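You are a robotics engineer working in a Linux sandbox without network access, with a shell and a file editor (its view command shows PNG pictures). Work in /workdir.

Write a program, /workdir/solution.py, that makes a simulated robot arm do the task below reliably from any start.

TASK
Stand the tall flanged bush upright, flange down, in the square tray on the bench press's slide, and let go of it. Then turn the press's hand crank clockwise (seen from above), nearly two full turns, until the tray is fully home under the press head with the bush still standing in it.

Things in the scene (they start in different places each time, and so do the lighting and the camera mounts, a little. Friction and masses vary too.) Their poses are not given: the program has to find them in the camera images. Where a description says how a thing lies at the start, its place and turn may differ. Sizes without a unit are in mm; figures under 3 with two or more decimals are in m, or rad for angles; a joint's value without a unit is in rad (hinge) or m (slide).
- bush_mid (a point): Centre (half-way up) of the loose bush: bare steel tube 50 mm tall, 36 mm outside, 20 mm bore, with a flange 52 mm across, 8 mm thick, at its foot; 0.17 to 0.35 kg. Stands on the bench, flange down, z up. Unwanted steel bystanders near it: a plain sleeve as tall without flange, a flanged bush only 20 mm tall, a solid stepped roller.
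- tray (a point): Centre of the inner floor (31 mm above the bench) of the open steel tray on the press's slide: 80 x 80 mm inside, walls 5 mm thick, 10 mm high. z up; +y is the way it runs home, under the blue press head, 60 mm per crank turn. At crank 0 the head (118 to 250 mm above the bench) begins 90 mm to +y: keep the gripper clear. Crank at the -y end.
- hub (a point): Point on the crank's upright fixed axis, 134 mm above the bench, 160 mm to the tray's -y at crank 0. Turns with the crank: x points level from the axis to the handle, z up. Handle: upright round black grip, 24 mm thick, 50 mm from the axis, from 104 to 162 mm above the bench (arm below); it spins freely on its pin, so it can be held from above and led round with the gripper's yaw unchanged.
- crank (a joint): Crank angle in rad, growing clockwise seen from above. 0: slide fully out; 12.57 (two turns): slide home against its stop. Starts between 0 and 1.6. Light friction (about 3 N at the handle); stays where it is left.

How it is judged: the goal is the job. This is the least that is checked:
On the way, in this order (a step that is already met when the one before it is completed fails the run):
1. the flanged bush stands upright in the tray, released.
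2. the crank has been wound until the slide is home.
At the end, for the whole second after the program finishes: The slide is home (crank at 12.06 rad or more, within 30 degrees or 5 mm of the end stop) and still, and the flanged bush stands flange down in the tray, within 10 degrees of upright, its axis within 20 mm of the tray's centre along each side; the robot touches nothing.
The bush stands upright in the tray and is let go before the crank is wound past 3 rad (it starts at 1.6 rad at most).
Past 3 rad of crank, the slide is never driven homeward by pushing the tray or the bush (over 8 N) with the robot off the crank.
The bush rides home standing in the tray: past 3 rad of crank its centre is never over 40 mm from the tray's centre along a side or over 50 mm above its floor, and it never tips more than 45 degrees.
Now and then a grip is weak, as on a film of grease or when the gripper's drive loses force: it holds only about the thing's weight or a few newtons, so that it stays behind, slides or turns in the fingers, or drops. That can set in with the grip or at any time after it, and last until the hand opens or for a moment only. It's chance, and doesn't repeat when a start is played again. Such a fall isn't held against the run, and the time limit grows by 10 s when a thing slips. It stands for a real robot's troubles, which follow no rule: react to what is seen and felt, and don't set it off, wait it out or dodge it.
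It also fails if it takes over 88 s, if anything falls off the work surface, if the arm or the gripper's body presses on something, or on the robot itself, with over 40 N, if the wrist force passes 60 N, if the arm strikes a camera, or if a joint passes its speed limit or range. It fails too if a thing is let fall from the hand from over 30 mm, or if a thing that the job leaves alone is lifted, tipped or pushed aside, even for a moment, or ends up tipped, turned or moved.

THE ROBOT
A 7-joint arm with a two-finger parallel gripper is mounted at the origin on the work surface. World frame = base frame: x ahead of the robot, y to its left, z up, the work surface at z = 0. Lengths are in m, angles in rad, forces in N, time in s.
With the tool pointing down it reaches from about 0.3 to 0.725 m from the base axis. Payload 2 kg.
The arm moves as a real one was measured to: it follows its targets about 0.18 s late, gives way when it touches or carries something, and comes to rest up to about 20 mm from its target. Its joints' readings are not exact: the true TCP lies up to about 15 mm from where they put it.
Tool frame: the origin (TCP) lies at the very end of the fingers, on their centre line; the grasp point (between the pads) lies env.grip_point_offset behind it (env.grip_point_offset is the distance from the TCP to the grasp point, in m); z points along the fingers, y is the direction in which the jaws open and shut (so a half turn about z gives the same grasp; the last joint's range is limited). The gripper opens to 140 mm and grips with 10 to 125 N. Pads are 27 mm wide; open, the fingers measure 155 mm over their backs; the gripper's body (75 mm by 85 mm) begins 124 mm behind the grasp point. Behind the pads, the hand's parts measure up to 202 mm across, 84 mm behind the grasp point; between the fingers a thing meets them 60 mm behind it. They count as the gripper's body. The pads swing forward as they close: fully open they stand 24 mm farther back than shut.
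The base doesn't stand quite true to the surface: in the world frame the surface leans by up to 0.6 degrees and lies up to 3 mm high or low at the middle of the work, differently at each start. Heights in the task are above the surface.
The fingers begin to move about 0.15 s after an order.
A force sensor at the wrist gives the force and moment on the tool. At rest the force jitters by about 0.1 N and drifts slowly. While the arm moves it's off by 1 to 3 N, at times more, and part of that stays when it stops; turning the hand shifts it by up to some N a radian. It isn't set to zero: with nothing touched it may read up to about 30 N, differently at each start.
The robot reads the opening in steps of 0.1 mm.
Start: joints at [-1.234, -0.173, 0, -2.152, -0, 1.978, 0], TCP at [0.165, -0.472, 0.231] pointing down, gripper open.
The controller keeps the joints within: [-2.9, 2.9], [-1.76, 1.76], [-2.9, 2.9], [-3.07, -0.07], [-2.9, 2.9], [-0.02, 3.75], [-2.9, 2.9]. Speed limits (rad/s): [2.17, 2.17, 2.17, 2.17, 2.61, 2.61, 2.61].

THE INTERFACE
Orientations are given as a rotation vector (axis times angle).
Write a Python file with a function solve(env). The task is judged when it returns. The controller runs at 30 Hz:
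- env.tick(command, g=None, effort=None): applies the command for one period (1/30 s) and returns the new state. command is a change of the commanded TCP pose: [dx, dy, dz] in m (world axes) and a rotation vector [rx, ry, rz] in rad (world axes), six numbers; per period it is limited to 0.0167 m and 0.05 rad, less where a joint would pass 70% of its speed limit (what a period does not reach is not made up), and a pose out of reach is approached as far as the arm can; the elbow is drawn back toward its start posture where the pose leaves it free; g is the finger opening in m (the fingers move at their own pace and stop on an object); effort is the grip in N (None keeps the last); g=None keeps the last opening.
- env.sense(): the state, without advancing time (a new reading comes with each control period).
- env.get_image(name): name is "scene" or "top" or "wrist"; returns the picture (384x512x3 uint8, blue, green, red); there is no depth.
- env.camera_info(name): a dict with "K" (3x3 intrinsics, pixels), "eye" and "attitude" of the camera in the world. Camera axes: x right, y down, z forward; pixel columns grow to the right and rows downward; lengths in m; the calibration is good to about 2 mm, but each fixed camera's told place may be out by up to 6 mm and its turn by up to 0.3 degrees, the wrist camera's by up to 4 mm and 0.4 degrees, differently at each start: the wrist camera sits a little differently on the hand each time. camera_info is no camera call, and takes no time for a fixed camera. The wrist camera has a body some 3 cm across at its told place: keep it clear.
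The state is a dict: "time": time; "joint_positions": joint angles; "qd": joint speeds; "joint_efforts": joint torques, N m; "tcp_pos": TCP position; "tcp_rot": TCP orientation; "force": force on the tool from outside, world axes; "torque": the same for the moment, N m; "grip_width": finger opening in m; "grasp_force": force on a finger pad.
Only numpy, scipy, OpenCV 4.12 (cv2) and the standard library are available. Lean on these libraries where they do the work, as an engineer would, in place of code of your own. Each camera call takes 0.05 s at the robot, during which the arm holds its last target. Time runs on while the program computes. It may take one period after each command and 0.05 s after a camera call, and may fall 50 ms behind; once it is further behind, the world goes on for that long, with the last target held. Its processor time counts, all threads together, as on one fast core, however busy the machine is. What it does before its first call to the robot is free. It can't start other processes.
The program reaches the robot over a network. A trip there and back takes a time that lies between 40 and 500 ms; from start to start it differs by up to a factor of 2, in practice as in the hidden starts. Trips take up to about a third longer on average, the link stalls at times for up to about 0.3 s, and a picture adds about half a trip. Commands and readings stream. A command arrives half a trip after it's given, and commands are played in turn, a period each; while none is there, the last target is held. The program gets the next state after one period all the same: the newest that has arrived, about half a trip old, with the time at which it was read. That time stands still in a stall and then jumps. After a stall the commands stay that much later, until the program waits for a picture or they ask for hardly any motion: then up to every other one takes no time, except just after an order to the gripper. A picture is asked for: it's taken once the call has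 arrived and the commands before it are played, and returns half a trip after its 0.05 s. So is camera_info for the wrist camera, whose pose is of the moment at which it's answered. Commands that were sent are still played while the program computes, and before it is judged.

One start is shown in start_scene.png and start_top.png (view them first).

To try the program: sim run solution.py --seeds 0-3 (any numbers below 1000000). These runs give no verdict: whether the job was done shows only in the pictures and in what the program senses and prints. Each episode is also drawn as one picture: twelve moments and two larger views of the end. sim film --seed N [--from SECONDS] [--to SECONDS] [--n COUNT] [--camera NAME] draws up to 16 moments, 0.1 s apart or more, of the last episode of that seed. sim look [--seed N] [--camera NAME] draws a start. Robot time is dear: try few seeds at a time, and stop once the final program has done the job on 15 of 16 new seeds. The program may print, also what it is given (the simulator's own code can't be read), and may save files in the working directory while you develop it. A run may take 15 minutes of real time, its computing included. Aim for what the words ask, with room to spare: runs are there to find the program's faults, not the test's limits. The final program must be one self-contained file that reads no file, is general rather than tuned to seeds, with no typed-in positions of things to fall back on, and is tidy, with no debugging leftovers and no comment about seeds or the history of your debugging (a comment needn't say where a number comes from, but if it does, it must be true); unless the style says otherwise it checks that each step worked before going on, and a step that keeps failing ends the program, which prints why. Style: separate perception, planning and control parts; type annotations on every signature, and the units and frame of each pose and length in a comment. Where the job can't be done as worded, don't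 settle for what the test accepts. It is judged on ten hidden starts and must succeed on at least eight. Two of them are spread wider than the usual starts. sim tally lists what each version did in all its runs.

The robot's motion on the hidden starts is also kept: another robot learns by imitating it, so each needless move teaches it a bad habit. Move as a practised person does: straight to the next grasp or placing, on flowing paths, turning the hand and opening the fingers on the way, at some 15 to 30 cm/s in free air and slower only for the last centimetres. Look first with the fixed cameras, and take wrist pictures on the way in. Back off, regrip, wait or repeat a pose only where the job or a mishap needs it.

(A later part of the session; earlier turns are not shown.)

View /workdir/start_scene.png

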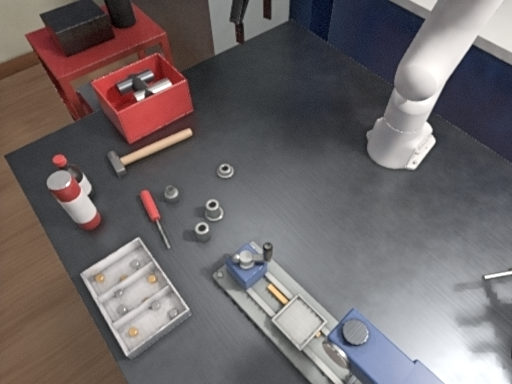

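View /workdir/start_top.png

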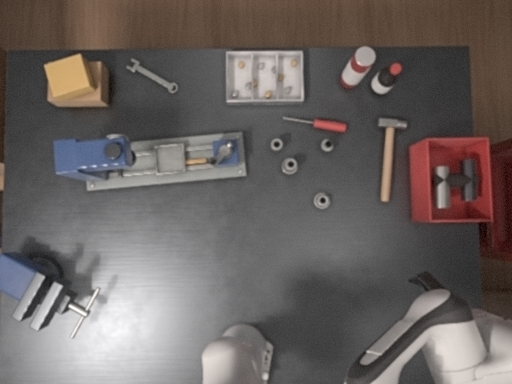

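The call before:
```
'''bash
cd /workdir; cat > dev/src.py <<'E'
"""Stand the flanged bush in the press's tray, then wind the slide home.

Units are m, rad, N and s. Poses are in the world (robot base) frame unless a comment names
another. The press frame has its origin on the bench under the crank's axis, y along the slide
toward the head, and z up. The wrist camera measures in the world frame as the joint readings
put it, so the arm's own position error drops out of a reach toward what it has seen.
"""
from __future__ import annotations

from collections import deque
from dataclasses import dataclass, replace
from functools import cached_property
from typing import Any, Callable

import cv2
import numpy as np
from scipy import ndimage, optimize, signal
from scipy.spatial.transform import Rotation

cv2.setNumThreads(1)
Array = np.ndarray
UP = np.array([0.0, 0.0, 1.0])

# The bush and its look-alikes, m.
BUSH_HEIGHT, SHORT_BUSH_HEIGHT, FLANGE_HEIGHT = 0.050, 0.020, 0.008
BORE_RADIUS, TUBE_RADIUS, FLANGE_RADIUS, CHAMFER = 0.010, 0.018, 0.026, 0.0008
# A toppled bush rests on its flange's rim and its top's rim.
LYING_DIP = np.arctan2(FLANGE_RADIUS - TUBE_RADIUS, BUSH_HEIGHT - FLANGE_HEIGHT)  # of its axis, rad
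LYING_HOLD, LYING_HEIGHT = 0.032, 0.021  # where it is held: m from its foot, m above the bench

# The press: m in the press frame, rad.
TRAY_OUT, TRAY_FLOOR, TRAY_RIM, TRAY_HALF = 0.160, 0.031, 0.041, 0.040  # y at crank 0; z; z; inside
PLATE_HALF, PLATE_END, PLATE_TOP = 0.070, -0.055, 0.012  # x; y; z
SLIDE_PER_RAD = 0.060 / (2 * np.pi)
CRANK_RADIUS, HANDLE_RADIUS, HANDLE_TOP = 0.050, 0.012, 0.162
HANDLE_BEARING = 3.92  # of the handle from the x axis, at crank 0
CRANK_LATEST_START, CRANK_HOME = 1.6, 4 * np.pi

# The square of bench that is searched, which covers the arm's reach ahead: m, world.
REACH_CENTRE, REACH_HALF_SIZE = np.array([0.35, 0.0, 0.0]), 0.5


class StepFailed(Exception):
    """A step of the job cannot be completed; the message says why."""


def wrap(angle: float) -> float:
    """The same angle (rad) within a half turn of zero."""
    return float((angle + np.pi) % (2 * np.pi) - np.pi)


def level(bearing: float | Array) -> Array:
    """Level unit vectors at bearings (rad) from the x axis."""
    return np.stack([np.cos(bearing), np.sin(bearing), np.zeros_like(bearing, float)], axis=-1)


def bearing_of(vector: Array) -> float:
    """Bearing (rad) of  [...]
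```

```text
seed 5: ran (22.63 s, 0.23 s of it while the program computed)
  peaks (forces smoothed over 0.04 s; joint_speed as a share of its limit): {'wrist_N': 9.49, 'joint_speed': 0.53}
  printed:
    0.61 press P([ 0.5348 -0.0435  0.    ] h-0.112 c-0.00 [ 0.0012 -0.0012]) [0.0008 0.0005 0.    ] 0.8011
    0.61 press P([ 0.5369 -0.0435 -0.    ] h-0.109 c-0.00 [ 0.0021 -0.0004]) [ 0.0022 -0.0001 -0.    ] 0.7841
    0.61 ranks [1.8678 0.5776 0.2853 0.0557]
    0.61 room [ 0.682  -0.193   0.023  -0.7758  0.    ] 0.0579 0.0386
    4.03 look [-0.0038  0.0002 -0.004 ] [-0.0038  0.0002 -0.004 ] 0.0661 2
    4.03 bush [ 0.69   -0.204   0.0025  0.    ] [ 0.008  -0.011   0.0025] 0.8
    5.13 reach True [-0.0037  0.0021 -0.0022] [-0.0075 -0.001  -0.0038] [ 0.1273  0.3314 -1.0969]
    5.57 grip 0.034 47.8444 [-5.3984  0.0025 10.6236] [ 0.0011 -0.0017 -0.0029]
    9.58 look [ 0.0003  0.0031 -0.0067] [ 0.0003  0.0031 -0.0091] 0.0308 0
    9.58 press P([ 0.5448 -0.051   0.0034] h-0.106 c1.06 [-0.0008 -0.0148]) [0.002  0.0035 0.0009] 0.9178
    10.97 down [-0.001  -0.0002  0.0019] -0.0205 [-0.7104  0.3582  5.8373]
    12.93 look [ 0.0081 -0.0052  0.0071] [ 0.008  -0.0051 -0.0019] 0.0155 0
    12.93 press P([ 0.5424 -0.0536  0.0018] h-0.108 c1.06 [ 0.002  -0.0193]) [-0.0025 -0.0026 -0.0016] 0.7759
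    12.93 press P([ 0.5423 -0.0535  0.0027] h-0.106 c1.08 [ 0.0032 -0.0106]) [-0.      0.0001  0.0009] 0.8257
    12.93 bush [0.5585 0.1169 0.0269 0.    ] [-0.0016  0.0011 -0.0074] 0.697
    14.26 reach True [-0.0004 -0.0067 -0.003 ] [-0.0003 -0.0026 -0.0022] [ 0.0706  0.114  -1.5144]
    14.75 grip 0.0203 61.65 [-7.5012  1.3626 13.7051] [ 0.001   0.0011 -0.0018]
    19.66 wound 12.5686 12.5884 0.0226 4.2367 7.557 0.0203
    21.23 look [ 0.0037 -0.0008  0.0008] [ 0.0048 -0.002  -0.0014] 0.0149 3
    21.23 press P([ 0.5427 -0.0543  0.0003] h-0.115 c12.59 [-0.0061 -0.0106]) [ 0.0003 -0.0008 -0.0023] 0.6762
    21.23 press P([ 0.5425 -0.0544  0.0004] h-0.116 c12.54 [-0.0049 -0.0224]) [-0.0001 -0.0001  0.0001] 0.6812
    Done: the bush was seen standing in the tray, and the crank is at 12.54 rad.
    rec 6
seed 6: ran (24.06 s, 0.23 s of it while the program computed)
  peaks (forces smoothed over 0.04 s; joint_speed as a share of its limit): {'wrist_N': 10.37, 'joint_speed': 0.42}
  printed:
    0.57 press P([0.5214 0.0846 0.    ] h-0.050 c0.00 [-0.0008  0.0008]) [-0.0006  0.0006  0.    ] 0.6875
    0.57 press P([0.5255 0.0877 0.0001] h-0.057 c-0.00 [-0.0028  0.0054]) [0.0041 0.0032 0.    ] 0.7874
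    0.57 ranks [ 1.5901  0.2115  0.1899 -0.1118]
    0.57 room [ 0.406 -0.266  0.023  0.67   0.   ] 0.0907 0.0405
    3.93 look [-0.004   0.0025 -0.0045] [-0.004   0.0025 -0.0045] 0.0248 6
    3.93 bush [ 0.4108 -0.2723  0.0111  0.    ] [ 0.0048 -0.0063  0.0111] 0.7396
    5.05 reach True [ 0.0026  0.0005 -0.0051] [-0.0032  0.0035 -0.0045] [-0.3063 -0.2512 -0.145 ]
    5.55 grip 0.0329 59.5407 [ 0.7152 -0.6264  0.8457] [ 0.002   0.0017 -0.0026]
    9.33 look [-0.0007  0.0021 -0.0073] [-0.0007  0.0021 -0.0108] 0.094 0
    9.33 press P([0.534  0.0854 0.0108] h-0.054 c1.38 [ 0.0028 -0.0121]) [ 0.0078  0.0071 -0.0003] 0.9242
    10.93 down [-0.0015 -0.002  -0.0005] -0.0257 [-2.0624 -0.2696  6.7878]
    13.21 look [ 0.0096 -0.002   0.0083] [ 0.0094 -0.0022 -0.0024] 0.0066 4
    13.21 press P([0.532  0.0833 0.0108] h-0.059 c1.38 [ 0.009  -0.0046]) [-0.002 -0.002 -0.   ] 0.7672
    13.21 press P([0.532  0.0831 0.0098] h-0.056 c1.36 [ 0.0046 -0.0022]) [-0.     -0.0002 -0.001 ] 0.7842
    13.21 bush [ 0.5407  0.2567  0.0383 -0.    ] [-0.0009  0.001  -0.0033] 0.7172
    15.51 reach True [-0.0003 -0.0076 -0.0015] [-0.0056 -0.0024 -0.0012] [-0.3301 -0.2978  0.5635]
    16.14 grip 0.0201 60.7985 [-5.2848 -0.9012  5.6179] [ 0.0004 -0.0003 -0.0008]
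    20.91 wound 12.5686 12.5943 0.0216 4.1915 6.883 0.0201
    22.65 look [ 0.0041 -0.0013  0.0006] [ 0.0053 -0.0032 -0.0012] 0.0079 6
    22.65 press P([0.5308 0.0826 0.0109] h-0.056 c12.59 [ 0.0037 -0.013 ]) [-0.0012 -0.0005  0.0012] 0.8077
    22.65 press P([0.5308 0.0826 0.0108] h-0.056 c12.57 [ 0.0011 -0.0128]) [-0.     -0.0001 -0.0002] 0.7426
    Done: the bush was seen standing in the tray, and the crank is at 12.57 rad.
    rec 7
seed 7: ran (22.72 s, 0.22 s of it while the program computed)
  peaks (forces smoothed over 0.04 s; joint_speed as a share of its limit): {'wrist_N': 10.73, 'joint_speed': 0.38}
  printed:
    0.68 press P([ 0.4744 -0.0845  0.    ] h-0.137 c-0.00 [-0.0002 -0.0009]) [ 0.0004 -0.0005  0.    ] 0.8523
    0.68 press P([ 0.4716 -0.0807  0.0001] h-0.137 c0.00 [0.0037 0.0002]) [-0.0027  0.0038  0.0001] 0.6932
    0.68 ranks [ 1.5801  0.4981  0.0218 -0.1208]
    0.68 room [ 0.464  -0.299   0.023   0.5776  0.    ] 0.0428 0.03
    3.92 look [-0.0025  0.0052 -0.0041] [-0.0025  0.0052 -0.0041] 0.0472 4
    3.92 bush [ 0.469  -0.3106  0.0046 -0.    ] [ 0.005  -0.0116  0.0046] 0.8211
    5.07 reach True [-0.0013 -0.0019 -0.0063] [-0.0052  0.0065 -0.0039] [-0.3944  1.1417 -1.5365]
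    5.59 grip 0.0339 42.0494 [-3.8434  5.2937 12.2908] [ 0.0012  0.0024 -0.0023]
    9.04 look [-0.0031 -0.0025 -0.0046] [-0.0031 -0.0025 -0.0073] 0.0719 0
    9.04 press P([ 0.487  -0.0876  0.0064] h-0.132 c0.81 [ 0.0012 -0.0099]) [0.0076 0.0084 0.0018] 0.9342
    10.44 down [0.0013 0.0023 0.0013] -0.0192 [-1.3126 -0.0478  6.3434]
    12.61 look [ 0.0067 -0.0035  0.007 ] [ 0.0065 -0.0035 -0.0003] 0.0119 7
    12.61 press P([ 0.4852 -0.088   0.0074] h-0.128 c0.81 [ 0.0004 -0.0159]) [-0.0018 -0.0004  0.001 ] 0.7586
    12.61 press P([ 0.4852 -0.0879  0.0079] h-0.129 c0.99 [ 0.0038 -0.0185]) [0.     0.0001 0.0005] 0.7469
    12.61 bush [0.5119 0.081  0.0357 0.    ] [ 0.0055  0.001  -0.0043] 0.76
    14.11 reach True [ 0.0028 -0.0066 -0.    ] [-0.0009  0.0015 -0.0004] [ 0.0491 -0.1804 -0.2154]
    14.69 grip 0.0202 60.4457 [-4.601   0.4588  1.8211] [ 0.0019 -0.0022 -0.0005]
    19.60 wound 12.5686 12.5844 0.0216 4.2691 8.0694 0.0202
    21.28 look [ 0.0036 -0.0015 -0.0007] [ 0.0043 -0.0025 -0.0015] 0.0027 1
    21.28 press P([ 0.4831 -0.0892  0.0048] h-0.126 c12.58 [-0.0016 -0.0099]) [-0.0021 -0.0013 -0.0031] 0.7624
    21.28 press P([ 0.4831 -0.089   0.0054] h-0.127 c12.58 [ 0.0031 -0.0183]) [0.     0.0003 0.0006] 0.687
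    Done: the bush was seen standing in the tray, and the crank is at 12.58 rad.
    rec 5
seed 8: ran (23.37 s, 0.17 s of it while the program computed)
  peaks (forces smoothed over 0.04 s; joint_speed as a share of its limit): {'wrist_N': 9.74, 'joint_speed': 0.41}
  printed:
    0.59 press P([0.5524 0.063  0.    ] h0.145 c0.00 [0.0047 0.0058]) [-0.0016 -0.001   0.    ] 0.733
    0.59 press P([0.5564 0.0651 0.    ] h0.142 c0.00 [-0.0088  0.0018]) [ 0.004   0.0021 -0.    ] 0.7557
    0.59 ranks [1.2998 0.3676 0.1639 0.0068]
    0.59 room [ 0.404  -0.332   0.023   0.6621  0.    ] 0.0751 0.0405
    3.91 look [-0.0029  0.0042 -0.0057] [-0.0029  0.0042 -0.0055] 0.0086 7
    3.91 bush [ 0.4081 -0.3379  0.0052  0.    ] [ 0.0041 -0.0059  0.0052] 0.6316
    5.03 reach True [ 0.0018  0.0005 -0.0046] [-0.0024  0.0046 -0.0055] [-0.6788 -0.4887 -0.7171]
    5.53 grip 0.0319 61.0385 [-0.6898 -1.0037 -1.1843] [ 0.0012  0.0018 -0.0031]
    9.36 look [-0.0011  0.0019 -0.0073] [-0.0011  0.0019 -0.0116] 0.0902 0
    9.36 press P([0.5629 0.0639 0.0062] h0.147 c1.07 [-0.0003 -0.0033]) [0.0064 0.0069 0.001 ] 0.8861
    11.02 down [ 0.0005 -0.001  -0.0024] -0.0289 [-1.146  -0.5044  6.6289]
    13.34 look [ 0.0106 -0.0035  0.0105] [ 0.0102 -0.0037 -0.0009] 0.0216 5
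    13.34 press P([0.5604 0.0629 0.0068] h0.143 c1.07 [ 0.0044 -0.0013]) [-0.0025 -0.0011  0.0006] 0.7328
    13.34 press P([0.5606 0.0625 0.0053] h0.144 c0.99 [-0.0009 -0.0067]) [ 0.0002 -0.0004 -0.0015] 0.8423
    13.34 bush [0.5388 0.2314 0.0324 0.    ] [ 0.0027  0.0011 -0.0036] 0.7143
    14.71 reach True [-0.0013 -0.0066 -0.0021] [ 0.0003 -0.0035 -0.0015] [-0.1309 -0.3855 -0.8464]
    15.27 grip 0.0202 61.2894 [-8.0855 -0.5802 12.9727] [-0.0001 -0.0007 -0.0008]
    20.24 wound 12.5686 12.5975 0.0236 4.2352 7.3 0.0202
    22.01 look [ 0.0043 -0.      0.0007] [ 0.0051 -0.0007 -0.0013] 0.0146 5
    22.01 press P([0.5603 0.0603 0.0064] h0.143 c12.60 [-0.0056 -0.0109]) [-0.0003 -0.0022  0.0011] 0.6961
    22.01 press P([0.5604 0.0603 0.0058] h0.144 c12.55 [-0.0106 -0.0141]) [ 0.     -0.     -0.0007] 0.7111
    Done: the bush was seen standing in the tray, and the crank is at 12.55 rad.
    rec 8
seed 9: ran (22.92 s, 0.2 s of it while the program computed)
  peaks (forces smoothed over 0.04 s; joint_speed as a share of its limit): {'wrist_N': 11.54, 'joint_speed': 0.42}
  printed:
    0.63 press P([0.5962 0.064  0.    ] h0.137 c0.00 [-0.0022  0.0015]) [-0.0018 -0.      0.    ] 0.8239
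    0.63 press P([ 0.5865  0.0673 -0.    ] h0.135 c0.00 [-0.0019  0.0064]) [-0.0097  0.0034 -0.    ] 0.7657
    0.63 ranks [1.8553 0.2418 0.0939 0.0765]
    0.63 room [ 0.504 -0.126  0.023 -0.495  0.   ] 0.0448 0.0405
    3.70 look [-0.0044  0.0036 -0.0028] [-0.0044  0.0036 -0.0027] 0.1013 1
    3.70 bush [ 0.5073 -0.1364  0.0058  0.    ] [ 0.0033 -0.0104  0.0058] 0.8
    4.83 reach True [ 0.0009  0.0005 -0.0063] [-0.005   0.0023 -0.0026] [ 0.8702  0.1095 -0.6895]
    5.35 grip 0.0319 60.7 [ 3.9231  1.2748 -1.8861] [ 0.0015 -0.0007  0.0001]
    8.94 look [-0.0015  0.0015 -0.0088] [-0.0015  0.0015 -0.0114] 0.0599 0
    8.94 press P([0.5988 0.0561 0.0059] h0.142 c0.60 [-0.0021 -0.0132]) [-0.0007  0.0025  0.    ] 0.8916
    10.32 down [-0.0008 -0.0013  0.0004] -0.0206 [-0.8942 -0.1846  5.3547]
    12.46 look [ 0.008  -0.0039  0.0092] [ 0.0079 -0.0041 -0.002 ] 0.002 0
    12.46 press P([0.5979 0.0544 0.006 ] h0.141 c0.60 [-0.0044 -0.0143]) [-0.0009 -0.0017  0.0001] 0.6034
    12.46 press P([0.5979 0.0543 0.0057] h0.142 c0.49 [-0.0088 -0.0061]) [ 0.     -0.0001 -0.0003] 0.7884
    12.46 bush [ 0.572   0.2194  0.0278 -0.    ] [-0.0023  0.0018 -0.0073] 0.7576
    13.89 reach True [-0.0024 -0.0051 -0.0042] [ 0.0003 -0.0041 -0.002 ] [-0.2752 -0.4508 -0.3244]
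    14.50 grip 0.0201 60.6702 [-4.0952 -1.6243  7.9248] [ 0.0005  0.0001 -0.0014]
    19.83 wound 12.5682 12.5892 0.0299 4.3558 7.2697 0.0201
    21.51 look [ 0.0041 -0.0006  0.0003] [ 0.0047 -0.0015 -0.002 ] 0.0041 3
    21.51 press P([0.5965 0.0536 0.0006] h0.135 c12.59 [-0.0238 -0.0119]) [-0.0014 -0.0008 -0.0051] 0.7524
    21.51 press P([0.5965 0.0535 0.0012] h0.134 c12.55 [-0.0195 -0.0188]) [-0.     -0.0001  0.0006] 0.7153
    Done: the bush was seen standing in the tray, and the crank is at 12.55 rad.
    rec 9
seed 10: ran (23.78 s, 0.22 s of it while the program computed)
  peaks (forces smoothed over 0.04 s; joint_speed as a share of its limit): {'wrist_N': 10.98, 'joint_speed': 0.42}
  printed:
    0.68 press P([0.5218 0.0229 0.    ] h-0.175 c0.00 [0.0021 0.0004]) [-0.0002 -0.0011  0.    ] 0.7898
    0.68 press P([ 0.5226  0.027  -0.    ] h-0.178 c0.00 [0.0011 0.0014]) [ 0.0008  0.0041 -0.    ] 0.767
    0.68 ranks [1.7843 0.4862 0.4158 0.1876]
    0.68 room [ 0.53   -0.132   0.023   0.6059  0.    ] 0.0322 0.0405
    3.95 look [-0.0039  0.0035 -0.0037] [-0.0039  0.0035 -0.0037] 0.0719 3
    3.95 bush [ 0.5434 -0.1422  0.002   0.    ] [ 0.0134 -0.0102  0.002 ] 0.8444
    5.17 reach True [-0.0024 -0.0027 -0.0055] [-0.0058  0.0037 -0.0036] [-1.2999 -0.1423 -1.4471]
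    5.90 grip 0.0321 60.9526 [-1.0136  0.6528 -1.0761] [-0.0009  0.0005 -0.0045]
    9.71 look [-0.0011  0.0025 -0.01  ] [-0.0011  0.0025 -0.012 ] 0.0645 7
    9.71 press P([0.5363 0.0229 0.0041] h-0.167 c0.05 [-0.0024 -0.021 ]) [0.0011 0.0102 0.0021] 0.8941
    11.21 down [-0.0012 -0.0011 -0.0009] -0.0241 [-0.7188  0.052   4.9715]
    13.35 look [ 0.0078 -0.0042  0.01  ] [ 0.0077 -0.0043 -0.0018] 0.0041 1
    13.35 press P([0.5349 0.0187 0.0037] h-0.169 c0.05 [-0.0035 -0.0099]) [-0.0013 -0.0042 -0.0004] 0.681
    13.35 press P([0.5349 0.0187 0.004 ] h-0.169 c0.22 [-0.0025 -0.0124]) [-0.      0.      0.0004] 0.7759
    13.35 bush [0.5655 0.1801 0.0311 0.    ] [ 0.0037  0.0016 -0.0039] 0.7879
    14.82 reach True [-0.0011 -0.0049 -0.005 ] [-0.0006 -0.0019 -0.0018] [-0.0395  0.587  -2.2944]
    15.44 grip 0.0205 59.2565 [-4.8679  0.0656 -3.7631] [ 0.0007 -0.0043 -0.0013]
    20.65 wound 12.5682 12.5778 0.0229 4.2762 7.0071 0.0205
    22.35 look [ 0.004  -0.0014  0.0006] [ 0.0051 -0.003  -0.0012] 0.0023 1
    22.35 press P([0.5336 0.0178 0.0033] h-0.168 c12.58 [-0.0078 -0.009 ]) [-0.0013 -0.0008 -0.0007] 0.7273
    22.35 press P([0.5337 0.0179 0.0038] h-0.169 c12.58 [-0.0043 -0.0128]) [0.     0.     0.0005] 0.7287
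    Done: the bush was seen standing in the tray, and the crank is at 12.58 rad.
    rec 10
seed 5 drawn, picture: /workdir/pics/film_28_5.png
seed 6 drawn, picture: /workdir/pics/film_28_6.png
seed 7 drawn, picture: /workdir/pics/film_28_7.png
seed 8 drawn, picture: /workdir/pics/film_28_8.png
seed 9 drawn, picture: /workdir/pics/film_28_9.png
seed 10 drawn, picture: /workdir/pics/film_28_10.png
6 run
```

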